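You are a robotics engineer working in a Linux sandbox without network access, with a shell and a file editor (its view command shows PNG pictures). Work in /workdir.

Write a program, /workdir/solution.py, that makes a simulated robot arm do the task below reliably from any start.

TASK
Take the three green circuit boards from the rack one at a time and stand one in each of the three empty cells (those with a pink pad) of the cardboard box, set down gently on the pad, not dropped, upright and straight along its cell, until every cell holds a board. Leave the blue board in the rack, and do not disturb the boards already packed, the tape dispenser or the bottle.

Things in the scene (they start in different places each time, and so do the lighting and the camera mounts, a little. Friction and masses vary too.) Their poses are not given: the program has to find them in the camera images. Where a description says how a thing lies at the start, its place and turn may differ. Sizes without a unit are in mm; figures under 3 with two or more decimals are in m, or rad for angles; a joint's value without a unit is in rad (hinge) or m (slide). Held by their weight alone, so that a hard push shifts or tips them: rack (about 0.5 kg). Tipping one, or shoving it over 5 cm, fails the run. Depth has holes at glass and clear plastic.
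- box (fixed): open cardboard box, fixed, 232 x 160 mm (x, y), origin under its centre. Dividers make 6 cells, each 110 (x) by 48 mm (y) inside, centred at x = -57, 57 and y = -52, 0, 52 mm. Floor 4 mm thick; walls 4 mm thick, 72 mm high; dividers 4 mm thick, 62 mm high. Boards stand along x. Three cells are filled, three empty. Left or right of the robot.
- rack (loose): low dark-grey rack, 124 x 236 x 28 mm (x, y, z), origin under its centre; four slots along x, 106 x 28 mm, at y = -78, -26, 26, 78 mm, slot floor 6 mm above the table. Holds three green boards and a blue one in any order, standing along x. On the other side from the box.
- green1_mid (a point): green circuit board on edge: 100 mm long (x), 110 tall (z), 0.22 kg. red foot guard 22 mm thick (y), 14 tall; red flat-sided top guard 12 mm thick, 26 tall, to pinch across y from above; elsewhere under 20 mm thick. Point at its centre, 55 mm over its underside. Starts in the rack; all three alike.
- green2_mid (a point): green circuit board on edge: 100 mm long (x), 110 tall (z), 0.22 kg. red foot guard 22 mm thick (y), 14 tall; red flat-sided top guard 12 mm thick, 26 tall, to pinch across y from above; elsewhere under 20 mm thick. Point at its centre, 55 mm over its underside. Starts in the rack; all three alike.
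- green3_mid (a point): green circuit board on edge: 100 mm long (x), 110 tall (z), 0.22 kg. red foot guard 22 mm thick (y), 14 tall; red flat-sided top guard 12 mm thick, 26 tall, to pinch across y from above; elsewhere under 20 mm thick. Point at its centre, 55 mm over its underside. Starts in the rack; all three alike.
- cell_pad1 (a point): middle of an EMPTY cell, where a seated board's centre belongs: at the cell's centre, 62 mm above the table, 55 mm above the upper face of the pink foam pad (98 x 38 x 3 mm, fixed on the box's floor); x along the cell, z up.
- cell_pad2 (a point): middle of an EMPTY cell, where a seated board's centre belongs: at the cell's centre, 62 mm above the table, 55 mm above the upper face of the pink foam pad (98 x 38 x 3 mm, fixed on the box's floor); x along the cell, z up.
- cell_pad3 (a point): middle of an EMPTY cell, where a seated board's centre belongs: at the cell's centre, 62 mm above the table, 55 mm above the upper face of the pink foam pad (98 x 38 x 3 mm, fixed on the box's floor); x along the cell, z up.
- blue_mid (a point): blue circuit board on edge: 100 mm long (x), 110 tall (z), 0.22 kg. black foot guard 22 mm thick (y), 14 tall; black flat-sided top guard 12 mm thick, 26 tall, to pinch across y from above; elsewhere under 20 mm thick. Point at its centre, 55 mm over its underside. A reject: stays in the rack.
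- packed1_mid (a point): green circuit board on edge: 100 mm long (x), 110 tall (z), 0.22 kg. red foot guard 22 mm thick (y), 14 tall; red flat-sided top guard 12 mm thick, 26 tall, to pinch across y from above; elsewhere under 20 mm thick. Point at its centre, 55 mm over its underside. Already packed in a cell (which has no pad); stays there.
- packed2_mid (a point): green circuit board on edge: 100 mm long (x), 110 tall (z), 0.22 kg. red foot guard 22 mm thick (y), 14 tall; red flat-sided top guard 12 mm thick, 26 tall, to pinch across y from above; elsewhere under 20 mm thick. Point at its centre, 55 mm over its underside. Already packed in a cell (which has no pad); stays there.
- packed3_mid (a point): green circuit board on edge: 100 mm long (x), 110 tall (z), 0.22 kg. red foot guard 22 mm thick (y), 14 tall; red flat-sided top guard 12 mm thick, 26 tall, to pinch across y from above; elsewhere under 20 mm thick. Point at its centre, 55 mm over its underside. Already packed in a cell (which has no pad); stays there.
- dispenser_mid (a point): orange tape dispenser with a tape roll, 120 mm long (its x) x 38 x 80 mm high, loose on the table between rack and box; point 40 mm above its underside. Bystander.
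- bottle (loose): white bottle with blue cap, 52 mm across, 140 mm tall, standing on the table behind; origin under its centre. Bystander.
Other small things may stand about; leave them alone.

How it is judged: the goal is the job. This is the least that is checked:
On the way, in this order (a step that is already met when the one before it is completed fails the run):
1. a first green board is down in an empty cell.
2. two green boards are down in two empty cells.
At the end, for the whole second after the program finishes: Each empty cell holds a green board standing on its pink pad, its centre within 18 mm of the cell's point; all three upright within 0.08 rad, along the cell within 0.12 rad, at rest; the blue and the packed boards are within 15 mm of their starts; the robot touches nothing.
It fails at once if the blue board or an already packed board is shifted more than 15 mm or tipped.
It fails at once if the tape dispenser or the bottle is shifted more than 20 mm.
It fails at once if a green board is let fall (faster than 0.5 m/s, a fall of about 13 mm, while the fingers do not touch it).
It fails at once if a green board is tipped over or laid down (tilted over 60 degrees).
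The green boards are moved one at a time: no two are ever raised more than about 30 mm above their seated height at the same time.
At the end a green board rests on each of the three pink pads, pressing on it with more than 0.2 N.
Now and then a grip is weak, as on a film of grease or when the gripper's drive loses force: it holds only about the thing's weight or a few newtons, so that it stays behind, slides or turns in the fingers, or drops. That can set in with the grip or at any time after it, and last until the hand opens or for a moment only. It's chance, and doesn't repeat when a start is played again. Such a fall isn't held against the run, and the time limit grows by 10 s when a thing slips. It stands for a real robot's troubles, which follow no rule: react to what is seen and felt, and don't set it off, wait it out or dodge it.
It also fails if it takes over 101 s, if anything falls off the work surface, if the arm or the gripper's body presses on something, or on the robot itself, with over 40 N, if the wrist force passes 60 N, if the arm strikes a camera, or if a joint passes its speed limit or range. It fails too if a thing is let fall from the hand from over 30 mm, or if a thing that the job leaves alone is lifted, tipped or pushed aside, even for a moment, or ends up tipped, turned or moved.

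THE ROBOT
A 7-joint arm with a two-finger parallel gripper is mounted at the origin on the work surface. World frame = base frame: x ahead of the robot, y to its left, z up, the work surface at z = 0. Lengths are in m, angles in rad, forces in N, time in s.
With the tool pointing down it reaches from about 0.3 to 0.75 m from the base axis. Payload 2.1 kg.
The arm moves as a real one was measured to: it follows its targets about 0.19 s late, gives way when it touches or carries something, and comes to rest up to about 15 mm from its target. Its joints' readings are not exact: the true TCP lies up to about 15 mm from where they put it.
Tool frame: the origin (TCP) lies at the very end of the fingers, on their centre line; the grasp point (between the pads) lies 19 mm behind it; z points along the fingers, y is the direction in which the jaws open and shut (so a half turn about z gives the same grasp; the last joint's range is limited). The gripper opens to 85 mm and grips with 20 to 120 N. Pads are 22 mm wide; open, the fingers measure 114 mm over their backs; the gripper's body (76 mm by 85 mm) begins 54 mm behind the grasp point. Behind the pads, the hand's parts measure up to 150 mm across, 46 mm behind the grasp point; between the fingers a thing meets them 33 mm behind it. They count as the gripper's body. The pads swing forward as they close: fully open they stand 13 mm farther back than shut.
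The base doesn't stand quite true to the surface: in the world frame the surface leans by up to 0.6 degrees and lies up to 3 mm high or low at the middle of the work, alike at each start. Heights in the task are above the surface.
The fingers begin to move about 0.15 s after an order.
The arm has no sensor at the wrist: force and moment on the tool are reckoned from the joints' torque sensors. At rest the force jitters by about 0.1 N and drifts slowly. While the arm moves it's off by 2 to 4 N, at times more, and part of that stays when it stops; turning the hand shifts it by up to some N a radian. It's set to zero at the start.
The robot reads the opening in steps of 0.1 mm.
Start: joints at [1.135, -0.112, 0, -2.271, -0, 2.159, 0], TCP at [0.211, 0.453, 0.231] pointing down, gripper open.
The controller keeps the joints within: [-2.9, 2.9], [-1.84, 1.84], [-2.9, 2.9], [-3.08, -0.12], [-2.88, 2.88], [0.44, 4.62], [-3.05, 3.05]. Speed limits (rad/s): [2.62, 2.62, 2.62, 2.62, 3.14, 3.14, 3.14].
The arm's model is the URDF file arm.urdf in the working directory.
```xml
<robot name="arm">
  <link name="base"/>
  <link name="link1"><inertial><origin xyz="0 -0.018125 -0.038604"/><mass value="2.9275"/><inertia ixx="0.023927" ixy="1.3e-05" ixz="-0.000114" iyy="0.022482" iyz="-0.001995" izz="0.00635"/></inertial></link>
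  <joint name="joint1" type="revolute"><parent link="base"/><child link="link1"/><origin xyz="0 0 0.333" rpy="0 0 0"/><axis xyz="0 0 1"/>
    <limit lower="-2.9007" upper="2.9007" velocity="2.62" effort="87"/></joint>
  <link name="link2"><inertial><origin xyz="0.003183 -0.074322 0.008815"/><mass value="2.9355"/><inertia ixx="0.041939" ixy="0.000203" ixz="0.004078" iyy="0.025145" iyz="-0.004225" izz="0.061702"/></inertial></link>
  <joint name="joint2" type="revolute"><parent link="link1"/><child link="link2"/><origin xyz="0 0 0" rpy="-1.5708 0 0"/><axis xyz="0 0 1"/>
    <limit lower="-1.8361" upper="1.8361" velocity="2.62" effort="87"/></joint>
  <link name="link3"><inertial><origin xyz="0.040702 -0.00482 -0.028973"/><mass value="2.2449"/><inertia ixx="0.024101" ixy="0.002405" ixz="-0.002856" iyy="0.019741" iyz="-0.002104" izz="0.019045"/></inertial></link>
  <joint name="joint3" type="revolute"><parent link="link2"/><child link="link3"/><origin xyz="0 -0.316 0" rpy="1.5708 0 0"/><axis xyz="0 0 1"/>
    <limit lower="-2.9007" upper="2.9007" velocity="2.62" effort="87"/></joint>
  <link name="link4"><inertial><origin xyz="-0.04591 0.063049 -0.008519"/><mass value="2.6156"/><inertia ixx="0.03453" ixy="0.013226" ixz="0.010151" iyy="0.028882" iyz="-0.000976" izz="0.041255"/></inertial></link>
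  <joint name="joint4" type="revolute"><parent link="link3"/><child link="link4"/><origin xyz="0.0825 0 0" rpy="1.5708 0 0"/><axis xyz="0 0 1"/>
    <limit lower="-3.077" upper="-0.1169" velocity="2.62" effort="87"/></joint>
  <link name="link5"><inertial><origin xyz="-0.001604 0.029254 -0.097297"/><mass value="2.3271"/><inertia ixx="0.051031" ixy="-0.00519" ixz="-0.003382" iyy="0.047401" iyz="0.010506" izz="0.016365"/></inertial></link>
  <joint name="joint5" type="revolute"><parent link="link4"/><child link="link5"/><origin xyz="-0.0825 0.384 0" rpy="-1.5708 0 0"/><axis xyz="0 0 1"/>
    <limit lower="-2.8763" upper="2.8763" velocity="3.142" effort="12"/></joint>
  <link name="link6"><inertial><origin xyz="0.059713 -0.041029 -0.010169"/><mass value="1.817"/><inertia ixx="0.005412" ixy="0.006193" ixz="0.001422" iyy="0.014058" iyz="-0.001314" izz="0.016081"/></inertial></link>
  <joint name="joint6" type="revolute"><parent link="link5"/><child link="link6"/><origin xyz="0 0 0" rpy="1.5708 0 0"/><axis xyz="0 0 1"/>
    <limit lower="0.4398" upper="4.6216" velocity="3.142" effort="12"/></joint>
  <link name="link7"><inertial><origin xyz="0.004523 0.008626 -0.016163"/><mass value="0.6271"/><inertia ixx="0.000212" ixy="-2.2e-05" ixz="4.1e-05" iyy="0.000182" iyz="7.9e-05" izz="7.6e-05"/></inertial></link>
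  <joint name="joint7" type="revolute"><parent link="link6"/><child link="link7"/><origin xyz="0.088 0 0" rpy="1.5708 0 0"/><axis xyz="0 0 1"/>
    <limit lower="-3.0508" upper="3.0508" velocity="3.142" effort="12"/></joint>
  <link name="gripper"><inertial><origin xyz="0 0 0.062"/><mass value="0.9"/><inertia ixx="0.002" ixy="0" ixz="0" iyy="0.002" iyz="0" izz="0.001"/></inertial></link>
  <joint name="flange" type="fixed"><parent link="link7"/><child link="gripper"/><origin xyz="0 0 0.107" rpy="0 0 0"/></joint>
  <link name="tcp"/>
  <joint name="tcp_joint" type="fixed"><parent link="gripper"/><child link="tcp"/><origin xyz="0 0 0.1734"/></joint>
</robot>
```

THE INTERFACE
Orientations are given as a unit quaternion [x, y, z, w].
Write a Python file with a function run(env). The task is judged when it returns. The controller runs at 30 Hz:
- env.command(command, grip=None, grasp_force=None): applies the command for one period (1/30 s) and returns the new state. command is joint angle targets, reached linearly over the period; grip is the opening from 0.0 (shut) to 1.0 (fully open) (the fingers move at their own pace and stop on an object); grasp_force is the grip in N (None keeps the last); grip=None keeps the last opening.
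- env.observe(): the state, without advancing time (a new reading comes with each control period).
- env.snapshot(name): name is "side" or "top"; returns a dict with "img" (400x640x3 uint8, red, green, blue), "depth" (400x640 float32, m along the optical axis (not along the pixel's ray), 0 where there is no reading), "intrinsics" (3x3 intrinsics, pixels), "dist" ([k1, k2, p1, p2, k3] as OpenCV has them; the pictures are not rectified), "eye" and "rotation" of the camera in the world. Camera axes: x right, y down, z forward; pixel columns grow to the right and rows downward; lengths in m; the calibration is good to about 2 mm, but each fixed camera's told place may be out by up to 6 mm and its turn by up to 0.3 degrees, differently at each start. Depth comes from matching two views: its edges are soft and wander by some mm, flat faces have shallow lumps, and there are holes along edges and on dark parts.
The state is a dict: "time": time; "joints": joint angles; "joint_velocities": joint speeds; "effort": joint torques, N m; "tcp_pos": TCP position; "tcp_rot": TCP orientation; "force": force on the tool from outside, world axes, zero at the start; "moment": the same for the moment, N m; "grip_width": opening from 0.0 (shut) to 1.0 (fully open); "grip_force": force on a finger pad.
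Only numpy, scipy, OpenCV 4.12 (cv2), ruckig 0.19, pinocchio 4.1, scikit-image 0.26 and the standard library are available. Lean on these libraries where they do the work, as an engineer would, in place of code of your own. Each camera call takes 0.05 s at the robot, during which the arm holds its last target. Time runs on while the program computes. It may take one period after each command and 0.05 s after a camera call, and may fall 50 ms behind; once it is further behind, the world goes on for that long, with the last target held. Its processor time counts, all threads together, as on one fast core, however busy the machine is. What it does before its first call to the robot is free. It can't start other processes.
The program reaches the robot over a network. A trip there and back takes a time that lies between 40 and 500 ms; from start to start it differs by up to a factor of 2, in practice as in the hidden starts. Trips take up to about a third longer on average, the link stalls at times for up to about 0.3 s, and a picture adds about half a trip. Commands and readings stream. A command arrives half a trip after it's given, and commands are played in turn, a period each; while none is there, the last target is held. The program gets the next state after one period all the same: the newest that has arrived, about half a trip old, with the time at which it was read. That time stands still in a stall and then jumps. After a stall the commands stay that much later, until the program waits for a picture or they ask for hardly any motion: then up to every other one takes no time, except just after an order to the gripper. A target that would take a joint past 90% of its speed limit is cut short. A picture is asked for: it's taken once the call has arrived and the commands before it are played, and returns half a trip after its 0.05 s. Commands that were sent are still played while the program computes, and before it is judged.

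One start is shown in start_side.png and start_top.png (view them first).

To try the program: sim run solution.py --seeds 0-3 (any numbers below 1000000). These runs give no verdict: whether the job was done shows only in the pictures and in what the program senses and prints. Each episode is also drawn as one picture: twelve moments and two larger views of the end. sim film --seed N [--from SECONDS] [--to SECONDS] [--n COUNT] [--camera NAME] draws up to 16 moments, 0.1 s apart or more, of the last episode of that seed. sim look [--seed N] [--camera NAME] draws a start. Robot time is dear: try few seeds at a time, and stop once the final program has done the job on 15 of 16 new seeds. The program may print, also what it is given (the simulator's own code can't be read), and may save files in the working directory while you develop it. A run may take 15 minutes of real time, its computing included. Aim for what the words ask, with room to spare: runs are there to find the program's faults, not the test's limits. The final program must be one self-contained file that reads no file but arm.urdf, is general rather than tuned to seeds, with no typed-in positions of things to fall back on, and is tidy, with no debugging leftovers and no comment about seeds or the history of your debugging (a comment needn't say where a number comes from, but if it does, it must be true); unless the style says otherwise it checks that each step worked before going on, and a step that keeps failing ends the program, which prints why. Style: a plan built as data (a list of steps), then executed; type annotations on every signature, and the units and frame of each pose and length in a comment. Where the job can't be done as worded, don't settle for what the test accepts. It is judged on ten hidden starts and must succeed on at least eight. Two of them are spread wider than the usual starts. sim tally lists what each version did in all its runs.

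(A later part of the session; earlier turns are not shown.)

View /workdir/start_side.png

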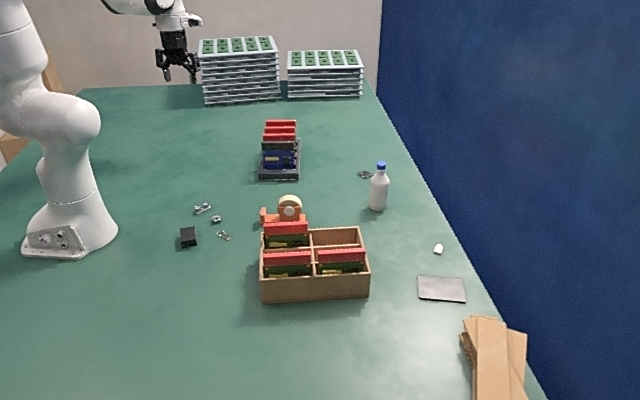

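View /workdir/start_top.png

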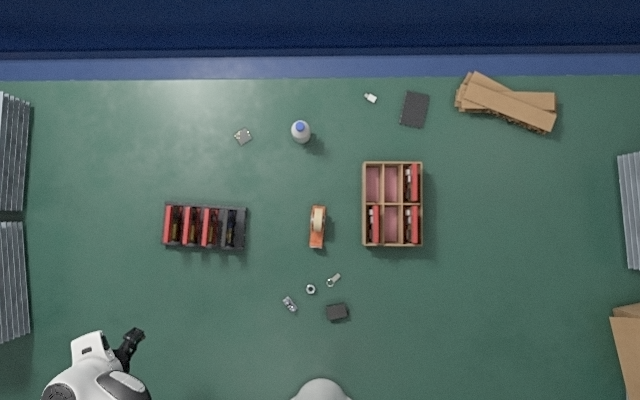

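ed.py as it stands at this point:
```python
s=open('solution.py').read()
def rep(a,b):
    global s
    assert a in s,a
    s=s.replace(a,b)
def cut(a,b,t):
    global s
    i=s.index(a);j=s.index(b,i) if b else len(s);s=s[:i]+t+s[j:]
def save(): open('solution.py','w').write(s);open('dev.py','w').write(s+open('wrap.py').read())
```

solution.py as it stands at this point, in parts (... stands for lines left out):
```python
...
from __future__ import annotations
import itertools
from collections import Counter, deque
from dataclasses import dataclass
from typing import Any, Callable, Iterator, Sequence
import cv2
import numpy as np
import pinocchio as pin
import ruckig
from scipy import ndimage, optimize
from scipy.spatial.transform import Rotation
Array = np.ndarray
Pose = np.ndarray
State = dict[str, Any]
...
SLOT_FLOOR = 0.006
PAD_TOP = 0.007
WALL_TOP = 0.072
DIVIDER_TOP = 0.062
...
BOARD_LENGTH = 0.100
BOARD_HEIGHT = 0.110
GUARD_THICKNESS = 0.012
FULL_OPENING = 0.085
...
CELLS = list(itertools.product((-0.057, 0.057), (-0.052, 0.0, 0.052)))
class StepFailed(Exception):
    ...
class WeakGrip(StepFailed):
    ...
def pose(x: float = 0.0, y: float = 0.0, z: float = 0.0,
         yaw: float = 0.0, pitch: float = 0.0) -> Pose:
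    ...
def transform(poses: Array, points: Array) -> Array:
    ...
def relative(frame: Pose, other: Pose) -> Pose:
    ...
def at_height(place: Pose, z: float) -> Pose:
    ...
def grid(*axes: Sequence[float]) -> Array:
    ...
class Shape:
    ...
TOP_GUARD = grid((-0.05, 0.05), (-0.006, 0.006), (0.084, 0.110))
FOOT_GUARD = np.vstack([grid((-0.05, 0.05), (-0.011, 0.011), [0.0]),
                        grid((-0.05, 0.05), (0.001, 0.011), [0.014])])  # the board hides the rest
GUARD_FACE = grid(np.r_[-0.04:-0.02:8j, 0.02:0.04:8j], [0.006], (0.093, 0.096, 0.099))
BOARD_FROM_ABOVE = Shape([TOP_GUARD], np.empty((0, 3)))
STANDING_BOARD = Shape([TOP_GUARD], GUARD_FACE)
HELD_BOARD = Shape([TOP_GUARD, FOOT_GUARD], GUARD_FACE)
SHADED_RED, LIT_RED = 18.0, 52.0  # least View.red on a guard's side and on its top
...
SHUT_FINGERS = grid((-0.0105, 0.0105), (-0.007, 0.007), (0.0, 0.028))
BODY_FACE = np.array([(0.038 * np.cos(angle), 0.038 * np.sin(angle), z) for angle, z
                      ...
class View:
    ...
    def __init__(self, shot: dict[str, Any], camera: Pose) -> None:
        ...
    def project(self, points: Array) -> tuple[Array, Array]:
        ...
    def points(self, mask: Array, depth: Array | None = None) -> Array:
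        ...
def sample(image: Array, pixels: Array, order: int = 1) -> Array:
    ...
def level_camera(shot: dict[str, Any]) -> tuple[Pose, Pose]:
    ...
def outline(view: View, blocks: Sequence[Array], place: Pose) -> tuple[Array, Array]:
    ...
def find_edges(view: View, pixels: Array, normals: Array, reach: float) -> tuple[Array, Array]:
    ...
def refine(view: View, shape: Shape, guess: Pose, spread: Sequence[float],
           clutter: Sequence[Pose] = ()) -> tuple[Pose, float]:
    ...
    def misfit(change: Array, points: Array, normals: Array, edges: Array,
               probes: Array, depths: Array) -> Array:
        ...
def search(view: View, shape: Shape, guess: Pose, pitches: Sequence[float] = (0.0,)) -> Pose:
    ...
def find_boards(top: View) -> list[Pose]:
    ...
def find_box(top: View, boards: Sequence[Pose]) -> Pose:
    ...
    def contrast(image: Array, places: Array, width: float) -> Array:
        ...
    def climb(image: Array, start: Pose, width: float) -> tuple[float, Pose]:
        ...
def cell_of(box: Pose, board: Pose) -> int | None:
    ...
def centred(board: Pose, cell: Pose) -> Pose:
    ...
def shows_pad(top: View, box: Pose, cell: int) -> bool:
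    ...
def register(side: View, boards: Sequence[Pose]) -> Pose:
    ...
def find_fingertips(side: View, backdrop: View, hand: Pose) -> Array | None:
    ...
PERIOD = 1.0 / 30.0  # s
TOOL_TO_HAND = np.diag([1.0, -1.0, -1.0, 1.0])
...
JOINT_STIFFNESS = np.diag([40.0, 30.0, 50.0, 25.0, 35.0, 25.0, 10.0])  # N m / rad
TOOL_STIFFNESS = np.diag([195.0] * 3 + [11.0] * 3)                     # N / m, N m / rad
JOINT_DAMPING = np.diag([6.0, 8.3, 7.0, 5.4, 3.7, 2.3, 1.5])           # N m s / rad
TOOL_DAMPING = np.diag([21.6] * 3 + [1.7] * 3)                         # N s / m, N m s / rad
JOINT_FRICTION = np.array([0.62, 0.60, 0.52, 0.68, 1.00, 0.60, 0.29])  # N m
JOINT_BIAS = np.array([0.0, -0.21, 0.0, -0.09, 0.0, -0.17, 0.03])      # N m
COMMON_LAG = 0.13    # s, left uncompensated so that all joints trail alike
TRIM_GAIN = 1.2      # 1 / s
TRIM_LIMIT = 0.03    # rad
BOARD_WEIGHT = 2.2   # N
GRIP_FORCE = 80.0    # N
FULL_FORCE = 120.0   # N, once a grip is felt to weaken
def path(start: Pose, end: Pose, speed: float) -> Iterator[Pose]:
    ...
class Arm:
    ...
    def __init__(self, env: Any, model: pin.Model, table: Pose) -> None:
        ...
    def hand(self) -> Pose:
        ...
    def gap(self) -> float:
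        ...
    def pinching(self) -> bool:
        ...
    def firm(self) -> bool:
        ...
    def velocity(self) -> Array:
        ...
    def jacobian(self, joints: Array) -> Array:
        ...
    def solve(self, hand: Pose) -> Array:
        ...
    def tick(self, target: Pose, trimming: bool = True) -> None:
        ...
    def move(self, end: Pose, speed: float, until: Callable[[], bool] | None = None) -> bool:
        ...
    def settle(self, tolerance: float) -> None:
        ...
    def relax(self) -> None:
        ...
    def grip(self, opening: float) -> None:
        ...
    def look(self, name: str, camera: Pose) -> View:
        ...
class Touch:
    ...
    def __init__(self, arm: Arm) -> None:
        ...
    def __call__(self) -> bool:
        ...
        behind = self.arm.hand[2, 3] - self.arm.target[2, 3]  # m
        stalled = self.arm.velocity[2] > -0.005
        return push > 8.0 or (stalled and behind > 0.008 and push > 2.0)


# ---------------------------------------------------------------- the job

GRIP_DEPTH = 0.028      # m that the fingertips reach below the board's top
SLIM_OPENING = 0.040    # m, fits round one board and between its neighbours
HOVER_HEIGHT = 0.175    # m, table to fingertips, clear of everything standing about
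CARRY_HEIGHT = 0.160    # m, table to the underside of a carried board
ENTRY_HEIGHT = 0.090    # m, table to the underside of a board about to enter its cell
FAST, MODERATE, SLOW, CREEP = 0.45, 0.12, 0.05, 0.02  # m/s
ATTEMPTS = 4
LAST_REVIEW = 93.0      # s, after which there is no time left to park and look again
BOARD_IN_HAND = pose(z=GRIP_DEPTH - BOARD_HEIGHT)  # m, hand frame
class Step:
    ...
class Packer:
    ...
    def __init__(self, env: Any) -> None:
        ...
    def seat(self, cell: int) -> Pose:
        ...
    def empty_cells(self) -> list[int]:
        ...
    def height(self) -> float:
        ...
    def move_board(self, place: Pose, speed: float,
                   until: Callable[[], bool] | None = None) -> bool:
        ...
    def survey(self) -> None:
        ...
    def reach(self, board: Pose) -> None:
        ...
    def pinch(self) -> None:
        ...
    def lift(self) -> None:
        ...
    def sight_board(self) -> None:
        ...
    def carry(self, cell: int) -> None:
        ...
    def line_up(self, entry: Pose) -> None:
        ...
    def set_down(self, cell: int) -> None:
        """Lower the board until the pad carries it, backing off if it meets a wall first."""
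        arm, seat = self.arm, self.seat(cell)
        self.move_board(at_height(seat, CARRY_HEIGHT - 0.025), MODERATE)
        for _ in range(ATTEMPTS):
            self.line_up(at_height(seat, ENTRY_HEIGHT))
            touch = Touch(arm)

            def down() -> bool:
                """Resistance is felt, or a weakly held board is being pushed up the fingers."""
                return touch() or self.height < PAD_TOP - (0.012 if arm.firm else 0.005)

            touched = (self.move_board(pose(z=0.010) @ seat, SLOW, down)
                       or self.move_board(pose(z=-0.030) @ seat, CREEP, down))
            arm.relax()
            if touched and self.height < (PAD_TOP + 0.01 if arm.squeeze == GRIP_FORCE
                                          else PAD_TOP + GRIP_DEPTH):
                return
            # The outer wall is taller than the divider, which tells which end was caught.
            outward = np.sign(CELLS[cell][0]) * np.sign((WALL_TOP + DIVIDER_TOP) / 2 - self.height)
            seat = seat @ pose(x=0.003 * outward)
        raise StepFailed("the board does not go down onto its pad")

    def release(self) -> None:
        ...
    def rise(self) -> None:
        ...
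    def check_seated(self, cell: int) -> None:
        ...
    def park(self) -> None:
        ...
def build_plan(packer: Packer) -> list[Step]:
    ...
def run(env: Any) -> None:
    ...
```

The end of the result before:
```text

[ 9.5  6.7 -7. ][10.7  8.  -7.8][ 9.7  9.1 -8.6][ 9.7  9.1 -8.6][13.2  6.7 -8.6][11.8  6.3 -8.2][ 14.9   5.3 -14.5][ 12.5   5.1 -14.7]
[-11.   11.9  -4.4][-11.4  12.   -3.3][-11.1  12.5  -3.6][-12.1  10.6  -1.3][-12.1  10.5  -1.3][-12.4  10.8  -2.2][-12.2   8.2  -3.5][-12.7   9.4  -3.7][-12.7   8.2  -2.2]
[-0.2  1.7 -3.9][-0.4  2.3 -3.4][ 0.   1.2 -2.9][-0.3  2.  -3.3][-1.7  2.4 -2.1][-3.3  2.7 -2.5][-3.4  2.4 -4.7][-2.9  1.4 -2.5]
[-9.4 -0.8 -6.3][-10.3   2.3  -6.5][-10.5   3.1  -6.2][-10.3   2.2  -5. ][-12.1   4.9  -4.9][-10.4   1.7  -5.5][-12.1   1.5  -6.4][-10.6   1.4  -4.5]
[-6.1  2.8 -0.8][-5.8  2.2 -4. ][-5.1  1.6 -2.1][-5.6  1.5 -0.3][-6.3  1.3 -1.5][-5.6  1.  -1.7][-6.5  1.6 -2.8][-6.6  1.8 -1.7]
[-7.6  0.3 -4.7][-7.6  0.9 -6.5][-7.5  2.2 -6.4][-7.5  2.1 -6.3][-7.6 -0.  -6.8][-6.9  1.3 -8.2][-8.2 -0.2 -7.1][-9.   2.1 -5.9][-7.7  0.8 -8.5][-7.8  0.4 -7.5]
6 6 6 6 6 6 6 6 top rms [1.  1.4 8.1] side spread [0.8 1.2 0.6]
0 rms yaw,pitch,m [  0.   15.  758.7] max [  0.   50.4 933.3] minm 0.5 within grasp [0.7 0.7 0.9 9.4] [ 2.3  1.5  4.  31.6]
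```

```bash
cd /workdir; python - <<'E'
from ed import *
rep("GRIP_DEPTH = 0.028","GRIP_DEPTH = 0.031")
cut("            # The outer wall",'        raise StepFailed("the board does not go','''            if self.height > DIVIDER_TOP - 0.012:
                # The outer wall is taller than the divider, which tells which end was caught.
                outward = np.sign(CELLS[cell][0] * ((WALL_TOP + DIVIDER_TOP) / 2 - self.height))
                seat = seat @ pose(x=0.003 * outward)
''')
save()
E
rm data/r*.pkl; sim run dev.py --seeds 3; sim run dev.py --seeds 7-12
```

```text
seed 3: ran (68.38 s, 0.73 s of it while the program computed)
  peaks (forces smoothed over 0.04 s; joint_speed as a share of its limit): {'wrist_N': 5.69, 'joint_speed': 0.51}
  printed:
    0.8 survey racked 3 
    9.0 reach [-1.2  0.4 -9.9] [ -1.2   1.6 -10.3] [ -1.    2.3 -10.4]
    9.7 pinch gap 10.9 F 78 moved [ 0.5 -0.3  0.2] y0.000 p-0.002
    14.2 sight_board held [ -3.9  -0.1 -89.8] y-0.000 p0.000 m0.87 err [ -5.4   0.9 151.3] y0.004 p0.005
    17.8 sight_board held [ -3.7  -0.6 -90.7] y0.000 p0.000 m0.75 err [ 3.1 -1.  86.5] y-0.001 p-0.006
    19.3 sight_board held [ -4.4  -2.9 -89. ] y0.000 p0.000 m0.84 err [-1.6 -3.3 83. ] y0.001 p0.003
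    22.0 set_down [0.8 0.4 2.1] y-0.001 p-0.003
    31.1 reach [ -2.2   0.5 -10.9] [ -1.4  -0.1 -10.2]
    31.8 pinch gap 10.9 F 78 moved [ 0.3 -0.1  0.1] y0.000 p-0.001
    36.1 sight_board held [ -2.4   2.2 -89.5] y0.000 p0.000 m0.90 err [ -3.9   4.7 151.9] y0.003 p0.004
    39.6 sight_board held [ -2.7   0.3 -89.7] y0.000 p0.000 m0.76 err [ 0.5 -3.  86.2] y-0.001 p-0.003
    42.3 set_down [0.1 0.7 1.3] y0.001 p-0.002
    51.1 reach [ -2.4   0.8 -15. ] [ -1.4   1.2 -12.6]
    51.9 pinch gap 10.8 F 79 moved [ 0.4 -0.1  0.2] y0.000 p-0.002
    56.0 sight_board held [ -4.1   0.6 -89.6] y0.000 p0.000 m0.79 err [ -4.9   4.1 153.5] y0.003 p0.003
    59.4 sight_board held [ -4.1  -0.9 -89.7] y0.000 p0.000 m0.73 err [-0.  -2.8 85.2] y-0.001 p-0.001
    62.3 set_down [ 1.1 -0.6  1.9] y-0.002 p-0.003
    66.7 survey racked 0 3 [ 0.2  0.6 -1. ] y-0.004 p-0.000 | 4 [-0.2  1.5 -1. ] y-0.001 p-0.000 | 2 [-0.9  2.1 -1. ] y-0.025 p-0.000
    Done: every cell holds a board.
    log 35418
seed 3 drawn, picture: /workdir/pics/film_20_3.png
1 run
seed 7: ran (66.13 s, 0.58 s of it while the program computed)
  peaks (forces smoothed over 0.04 s; joint_speed as a share of its limit): {'wrist_N': 6.32, 'joint_speed': 0.45}
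  printed:
    0.8 survey racked 3 
    7.1 reach [-1.2  3.1 -8.4] [-1.8  2.3 -7.7] [-1.3  2.9 -9.5]
    7.7 pinch gap 10.4 F 80 moved [ 0.4 -0.2  0.4] y-0.000 p-0.001
    12.1 sight_board held [ -6.8   2.7 -88.6] y-0.000 p0.000 m0.91 err [ -7.3   0.1 151.2] y0.000 p0.002
    15.4 sight_board held [ -6.2   0.8 -89.3] y0.000 p-0.000 m0.88 err [ 0.3 -2.2 84.3] y0.000 p-0.001
    18.1 set_down [ 0.4  0.8 -0.2] y-0.000 p-0.002
    26.7 reach [-2.7  1.3 -7. ] [-2.2  0.9 -0.2]
    27.4 pinch gap 10.5 F 80 moved [ 0.5 -0.3  0.4] y-0.000 p-0.002
    32.0 sight_board held [ -4.5   1.3 -85.3] y-0.000 p0.000 m0.85 err [ -0.8  -7.5 154. ] y-0.010 p0.002
    35.4 sight_board held [ -5.2   2.6 -87.7] y0.000 p-0.000 m0.75 err [-0.4  1.  83. ] y-0.000 p-0.001
    38.2 set_down [ 0.5  1.3 -0.7] y0.001 p-0.003
    46.9 reach [-3.8  0.9 -2.7] [-4.3  1.6 -1.6]
    47.8 pinch gap 10.8 F 78 moved [ 1.  -0.1  0.4] y-0.001 p-0.003
    Could not lift the board for cell 3: the grip went weak.
    50.2 pinch gap 10.6 F 79 moved [ 2.7 -0.3  4. ] y-0.001 p-0.005
    53.9 sight_board held [ -4.6   3.2 -85.7] y0.000 p0.000 m0.66 err [ -2.8   4.3 147.5] y0.003 p0.002
    57.2 sight_board held [ -4.7   1.2 -83.7] y-0.000 p0.000 m0.93 err [ 0.  -2.4 87.6] y0.000 p-0.003
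    59.9 set_down [0.4 0.9 1.9] y0.002 p-0.002
    64.6 survey racked 0 5 [ 1.3  2.7 -1. ] y-0.015 p-0.000 | 3 [ 0.9  3.6 -1. ] y-0.007 p-0.000 | 2 [-0.9  1.6 -1. ] y-0.023 p-0.000
    Done: every cell holds a board.
    log 59155
seed 8: ran (66.71 s, 0.39 s of it while the program computed)
  peaks (forces smoothed over 0.04 s; joint_speed as a share of its limit): {'wrist_N': 4.33, 'joint_speed': 0.49}
  printed:
    1.1 survey racked 3 
    7.3 reach [-3.9  2.  -5.4] [-5.5  4.1 -7.3] [-6.5  4.5 -8.5]
    8.0 pinch gap 10.8 F 81 moved [ 0.2  0.  -0. ] y-0.000 p-0.000
    11.8 sight_board held [ -1.2   4.8 -84.1] y-0.000 p-0.000 m0.93 err [  2.6  -0.1 155.3] y-0.004 p0.004
    15.2 sight_board held [ -2.    5.9 -84.3] y0.000 p0.000 m0.89 err [-1.   0.2 85.2] y-0.001 p-0.001
    17.8 set_down [ 0.7 -0.1  2.7] y-0.000 p-0.003
    27.2 reach [-7.9  4.3 -6.1] [-7.   4.  -6.7]
    28.0 pinch gap 10.9 F 80 moved [-0.1  0.7 -0. ] y0.001 p-0.001
    32.0 sight_board held [ -1.8   4.6 -80.1] y-0.000 p-0.000 m0.82 err [  3.6  -1.2 158.7] y-0.003 p0.001
    35.4 sight_board held [ -2.8   4.6 -79. ] y-0.000 p0.000 m0.81 err [-1.1  0.7 86.3] y0.002 p-0.001
    38.0 set_down [0.8 0.1 3.6] y0.001 p-0.003
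    48.1 reach [-3.   1.1 -7.5] [-3.5  0.  -6.3]
    49.0 pinch gap 10.9 F 80 moved [0.4 0.2 0.1] y0.000 p-0.001
    53.5 sight_board held [  0.3   5.8 -80.4] y0.000 p-0.000 m0.87 err [  3.    2.9 157.5] y-0.003 p0.005
    57.1 sight_board held [ -0.3   6.6 -79.5] y-0.000 p-0.000 m0.79 err [-0.5  1.3 86.1] y0.001 p-0.002
    59.7 set_down [ 0.6 -0.4  2.4] y-0.001 p-0.003
    65.2 survey racked 0 4 [ 1.  -0.9 -1. ] y-0.016 p-0.000 | 5 [-0.2 -2.5 -1. ] y-0.015 p-0.000 | 0 [-1.6 -3.8 -1. ] y-0.056 p-0.000
    Done: every cell holds a board.
    log 10524
seed 9: ran (71.63 s, 0.57 s of it while the program computed)
  peaks (forces smoothed over 0.04 s; joint_speed as a share of its limit): {'wrist_N': 3.8, 'joint_speed': 0.49}
  printed:
    1.0 survey racked 3 
    9.3 reach [ 8.8  1.4 -9.3] [10.9  1.7 -7.5] [11.3  1.6 -6.5]
    10.0 pinch gap 11.0 F 81 moved [ 0.8 -0.6 -0.1] y0.001 p-0.001
    15.5 sight_board held [  3.5   2.  -79.1] y-0.000 p-0.000 m0.79 err [ -7.6  -3.3 160.3] y-0.006 p0.002
    19.0 sight_board held [  3.8   5.5 -82. ] y0.000 p0.000 m0.75 err [ 0.2  3.6 82.6] y0.001 p-0.001
    21.7 set_down [0.6 0.6 1.1] y0.001 p-0.002
    31.4 reach [ 9.3  2.5 -7.3] [ 8.3  2.6 -7.6]
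    32.1 pinch gap 10.9 F 81 moved [ 0.4 -0.6  0.1] y0.000 p-0.001
    36.7 sight_board held [  4.7   1.  -80.9] y0.000 p-0.000 m0.73 err [ -6.3  -1.5 157.8] y-0.001 p0.003
    40.1 sight_board held [  4.6   4.6 -81.5] y0.000 p0.000 m0.70 err [-0.1  3.6 85. ] y0.000 p-0.002
    42.8 set_down [0.6 1.1 1.8] y0.003 p-0.003
    52.0 reach [ 7.2  1.8 -5.6] [ 7.4  2.4 -6.8]
    52.8 pinch gap 10.9 F 81 moved [ 0.1 -0.3  0. ] y-0.001 p-0.001
    56.9 sight_board held [  5.2   3.9 -81.7] y0.000 p-0.000 m0.76 err [ -4.    3.6 156.1] y0.002 p0.004
    60.5 sight_board held [  5.4   6.9 -82.8] y0.000 p-0.000 m0.81 err [ 2.8  3.  86.4] y0.000 p-0.005
    62.8 sight_board held [  5.2   5.6 -83.6] y-0.000 p0.000 m0.88 err [-1.5  0.3 81.4] y0.005 p0.001
    65.6 set_down [ 1.  -0.  -0.1] y-0.001 p-0.003
    70.0 survey racked 0 5 [ 0.1  2.4 -1. ] y-0.010 p-0.000 | 0 [-1.4  0.2 -1. ] y-0.014 p-0.000 | 1 [-1.4  2.1 -1. ] y-0.009 p-0.000
    Done: every cell holds a board.
    log 94511
seed 10: ran (63.68 s, 0.53 s of it while the program computed)
  peaks (forces smoothed over 0.04 s; joint_speed as a share of its limit): {'wrist_N': 5.95, 'joint_speed': 0.45}
  printed:
    0.8 survey racked 3 
    7.2 reach [-2.5  5.4 -3.5] [-0.9  6.4 -4.9] [-2.3  6.5 -3.3]
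    8.1 pinch gap 10.8 F 78 moved [ 0.3 -0.2  0. ] y-0.000 p-0.001
    11.9 sight_board held [ -0.5   6.  -80.6] y0.000 p-0.000 m0.45 err [ -0.5  -1.4 154.5] y0.004 p0.002
    15.3 sight_board held [ -2.    5.1 -80.3] y-0.000 p-0.000 m0.49 err [-1.2 -1.7 85.4] y-0.000 p-0.003
    18.0 set_down [0.8 0.2 1.6] y0.001 p-0.003
    26.2 reach [ 0.8  6.6 -1.8] [-4.6  7.9 -2. ]
    26.8 pinch gap 10.8 F 79 moved [0.5 0.  0.3] y-0.000 p-0.002
    31.2 sight_board held [  1.6   4.3 -80.1] y0.000 p0.000 m0.32 err [  1.8  -1.8 155.6] y-0.000 p0.001
    34.6 sight_board held [  1.5   4.5 -77.5] y0.000 p0.000 m0.44 err [-0.4  0.2 87.9] y-0.000 p-0.002
    37.1 set_down [ 0.4 -0.5  4.3] y0.001 p-0.002
    45.6 reach [-0.6  6.9 -3.2] [-1.2  7.2 -4.8]
    46.3 pinch gap 10.8 F 80 moved [0.5 0.  0.4] y-0.000 p-0.002
    50.7 sight_board held [  3.7   3.9 -80.9] y0.000 p0.000 m0.38 err [  3.5  -2.  153.5] y0.002 p0.001
    54.2 sight_board held [  2.1   4.2 -79.2] y-0.000 p0.000 m0.39 err [-1.4 -0.2 87.3] y0.000 p-0.003
    56.8 set_down [0.7 0.2 4.4] y0.000 p-0.002
    62.1 survey racked 0 5 [ 0.8  0.4 -1. ] y-0.003 p-0.000 | 3 [-0.8  2.8 -1. ] y-0.013 p-0.000 | 0 [-3.   1.4 -1. ] y0.001 p-0.000
    Done: every cell holds a board.
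    log 58827
seed 11: ran (64.02 s, 0.57 s of it while the program computed)
  peaks (forces smoothed over 0.04 s; joint_speed as a share of its limit): {'wrist_N': 6.01, 'joint_speed': 0.44}
  printed:
    0.9 survey racked 3 
    7.0 reach [-13.    1.5  -2.4] [-12.5  -0.2  -2.3] [-11.8   2.1  -3.3]
    7.7 pinch gap 10.6 F 81 moved [0.3 0.1 0.1] y-0.000 p-0.001
    11.6 sight_board held [ -8.2   3.7 -82.8] y0.000 p0.000 m0.87 err [  3.5   0.  151.3] y-0.005 p0.001
    14.9 sight_board held [ -8.7   2.7 -82.2] y-0.000 p-0.000 m0.78 err [-0.7 -1.  86. ] y0.000 p-0.001
    17.6 set_down [0.7 0.7 2.2] y0.002 p-0.003
    26.3 reach [-15.2   0.3   1.3] [-16.8   0.7   1.7]
    27.0 pinch gap 10.9 F 80 moved [0.2 0.1 0.1] y0.000 p-0.001
    31.1 sight_board held [ -7.5   0.8 -76.6] y0.000 p0.000 m0.68 err [  5.6  -2.4 155.4] y-0.006 p0.002
    34.5 sight_board held [ -7.7   0.2 -74.3] y-0.000 p-0.000 m0.81 err [-0.4 -1.1 87.3] y-0.000 p-0.001
    37.2 set_down [1.  1.  4.8] y0.001 p-0.004
    47.2 reach [-16.    1.3  -1.5] [-13.5   3.4  -2.9]
    47.9 pinch gap 10.9 F 81 moved [0.3 0.1 0.1] y-0.000 p-0.001
    52.3 sight_board held [ -8.8   2.5 -78.2] y-0.000 p-0.000 m0.80 err [  5.8   0.6 153.5] y-0.002 p0.001
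    54.5 sight_board held [ -8.4   2.3 -74.8] y-0.000 p0.000 m0.90 err [ 1.7 -0.7 85.8] y0.000 p-0.001
    57.1 set_down [ 0.6 -0.1  4.5] y0.001 p-0.002
    62.5 survey racked 0 5 [ 1.4 -0.4 -1. ] y0.002 p-0.000 | 3 [ 0.5  0.1 -1. ] y-0.004 p-0.000 | 0 [-2.7  1.4 -1. ] y-0.007 p-0.000
    Done: every cell holds a board.
    log 60372
seed 12: ran (63.28 s, 0.59 s of it while the program computed)
  peaks (forces smoothed over 0.04 s; joint_speed as a share of its limit): {'wrist_N': 6.84, 'joint_speed': 0.45}
  printed:
    0.8 survey racked 3 
    8.4 reach [-3.3  5.1 -6.5] [-3.   6.5 -3.8] [-3.1  7.6 -1.5]
    9.2 pinch gap 10.8 F 78 moved [ 0.4 -0.   0.1] y0.000 p-0.001
    13.3 sight_board held [ -2.4   6.8 -81.9] y0.000 p-0.000 m0.92 err [ -3.2   2.3 153.4] y0.004 p0.002
    16.7 sight_board held [ -1.7   4.7 -81.1] y-0.000 p0.000 m0.89 err [ 0.7 -2.4 86. ] y0.002 p-0.001
    19.4 set_down [0.5 0.5 1.7] y-0.000 p-0.002
    27.4 reach [-5.1  6.6 -3.6] [-5.   6.2 -4. ]
    28.0 pinch gap 10.8 F 78 moved [0.4 0.  0.2] y-0.001 p-0.002
    32.0 sight_board held [ -2.1   4.2 -79.5] y-0.000 p-0.000 m0.85 err [ -2.8  -1.3 155.8] y0.004 p0.006
    35.5 sight_board held [ -3.2   3.6 -79. ] y0.000 p-0.000 m0.92 err [-0.3 -0.9 86.2] y0.000 p-0.003
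    38.3 set_down [ 1.2 -0.1  2.1] y-0.003 p-0.004
    46.7 reach [-6.1  6.  -2.6] [-6.   5.6 -1.7]
    47.4 pinch gap 10.9 F 78 moved [0.3 0.  0.2] y-0.000 p-0.001
    51.1 sight_board held [ -3.5   6.8 -78.8] y0.000 p0.000 m0.86 err [ -0.6   2.2 156. ] y0.000 p0.002
    54.5 sight_board held [ -3.3   6.  -79.9] y-0.000 p-0.000 m0.90 err [ 0.2 -1.3 83.9] y0.001 p-0.001
    57.2 set_down [0.6 0.5 0.9] y0.000 p-0.003
    61.7 survey racked 0 5 [ 0.3  2.4 -1. ] y-0.009 p-0.000 | 3 [ 0.2  2.3 -1. ] y-0.012 p-0.000 | 0 [-0.6  2.5 -1. ] y-0.017 p-0.000
    Done: every cell holds a board.
    log 86919
seed 7 drawn, picture: /workdir/pics/film_26_7.png
seed 8 drawn, picture: /workdir/pics/film_26_8.png
seed 9 drawn, picture: /workdir/pics/film_26_9.png
seed 10 drawn, picture: /workdir/pics/film_26_10.png
seed 11 drawn, picture: /workdir/pics/film_26_11.png
seed 12 drawn, picture: /workdir/pics/film_26_12.png
6 run
```

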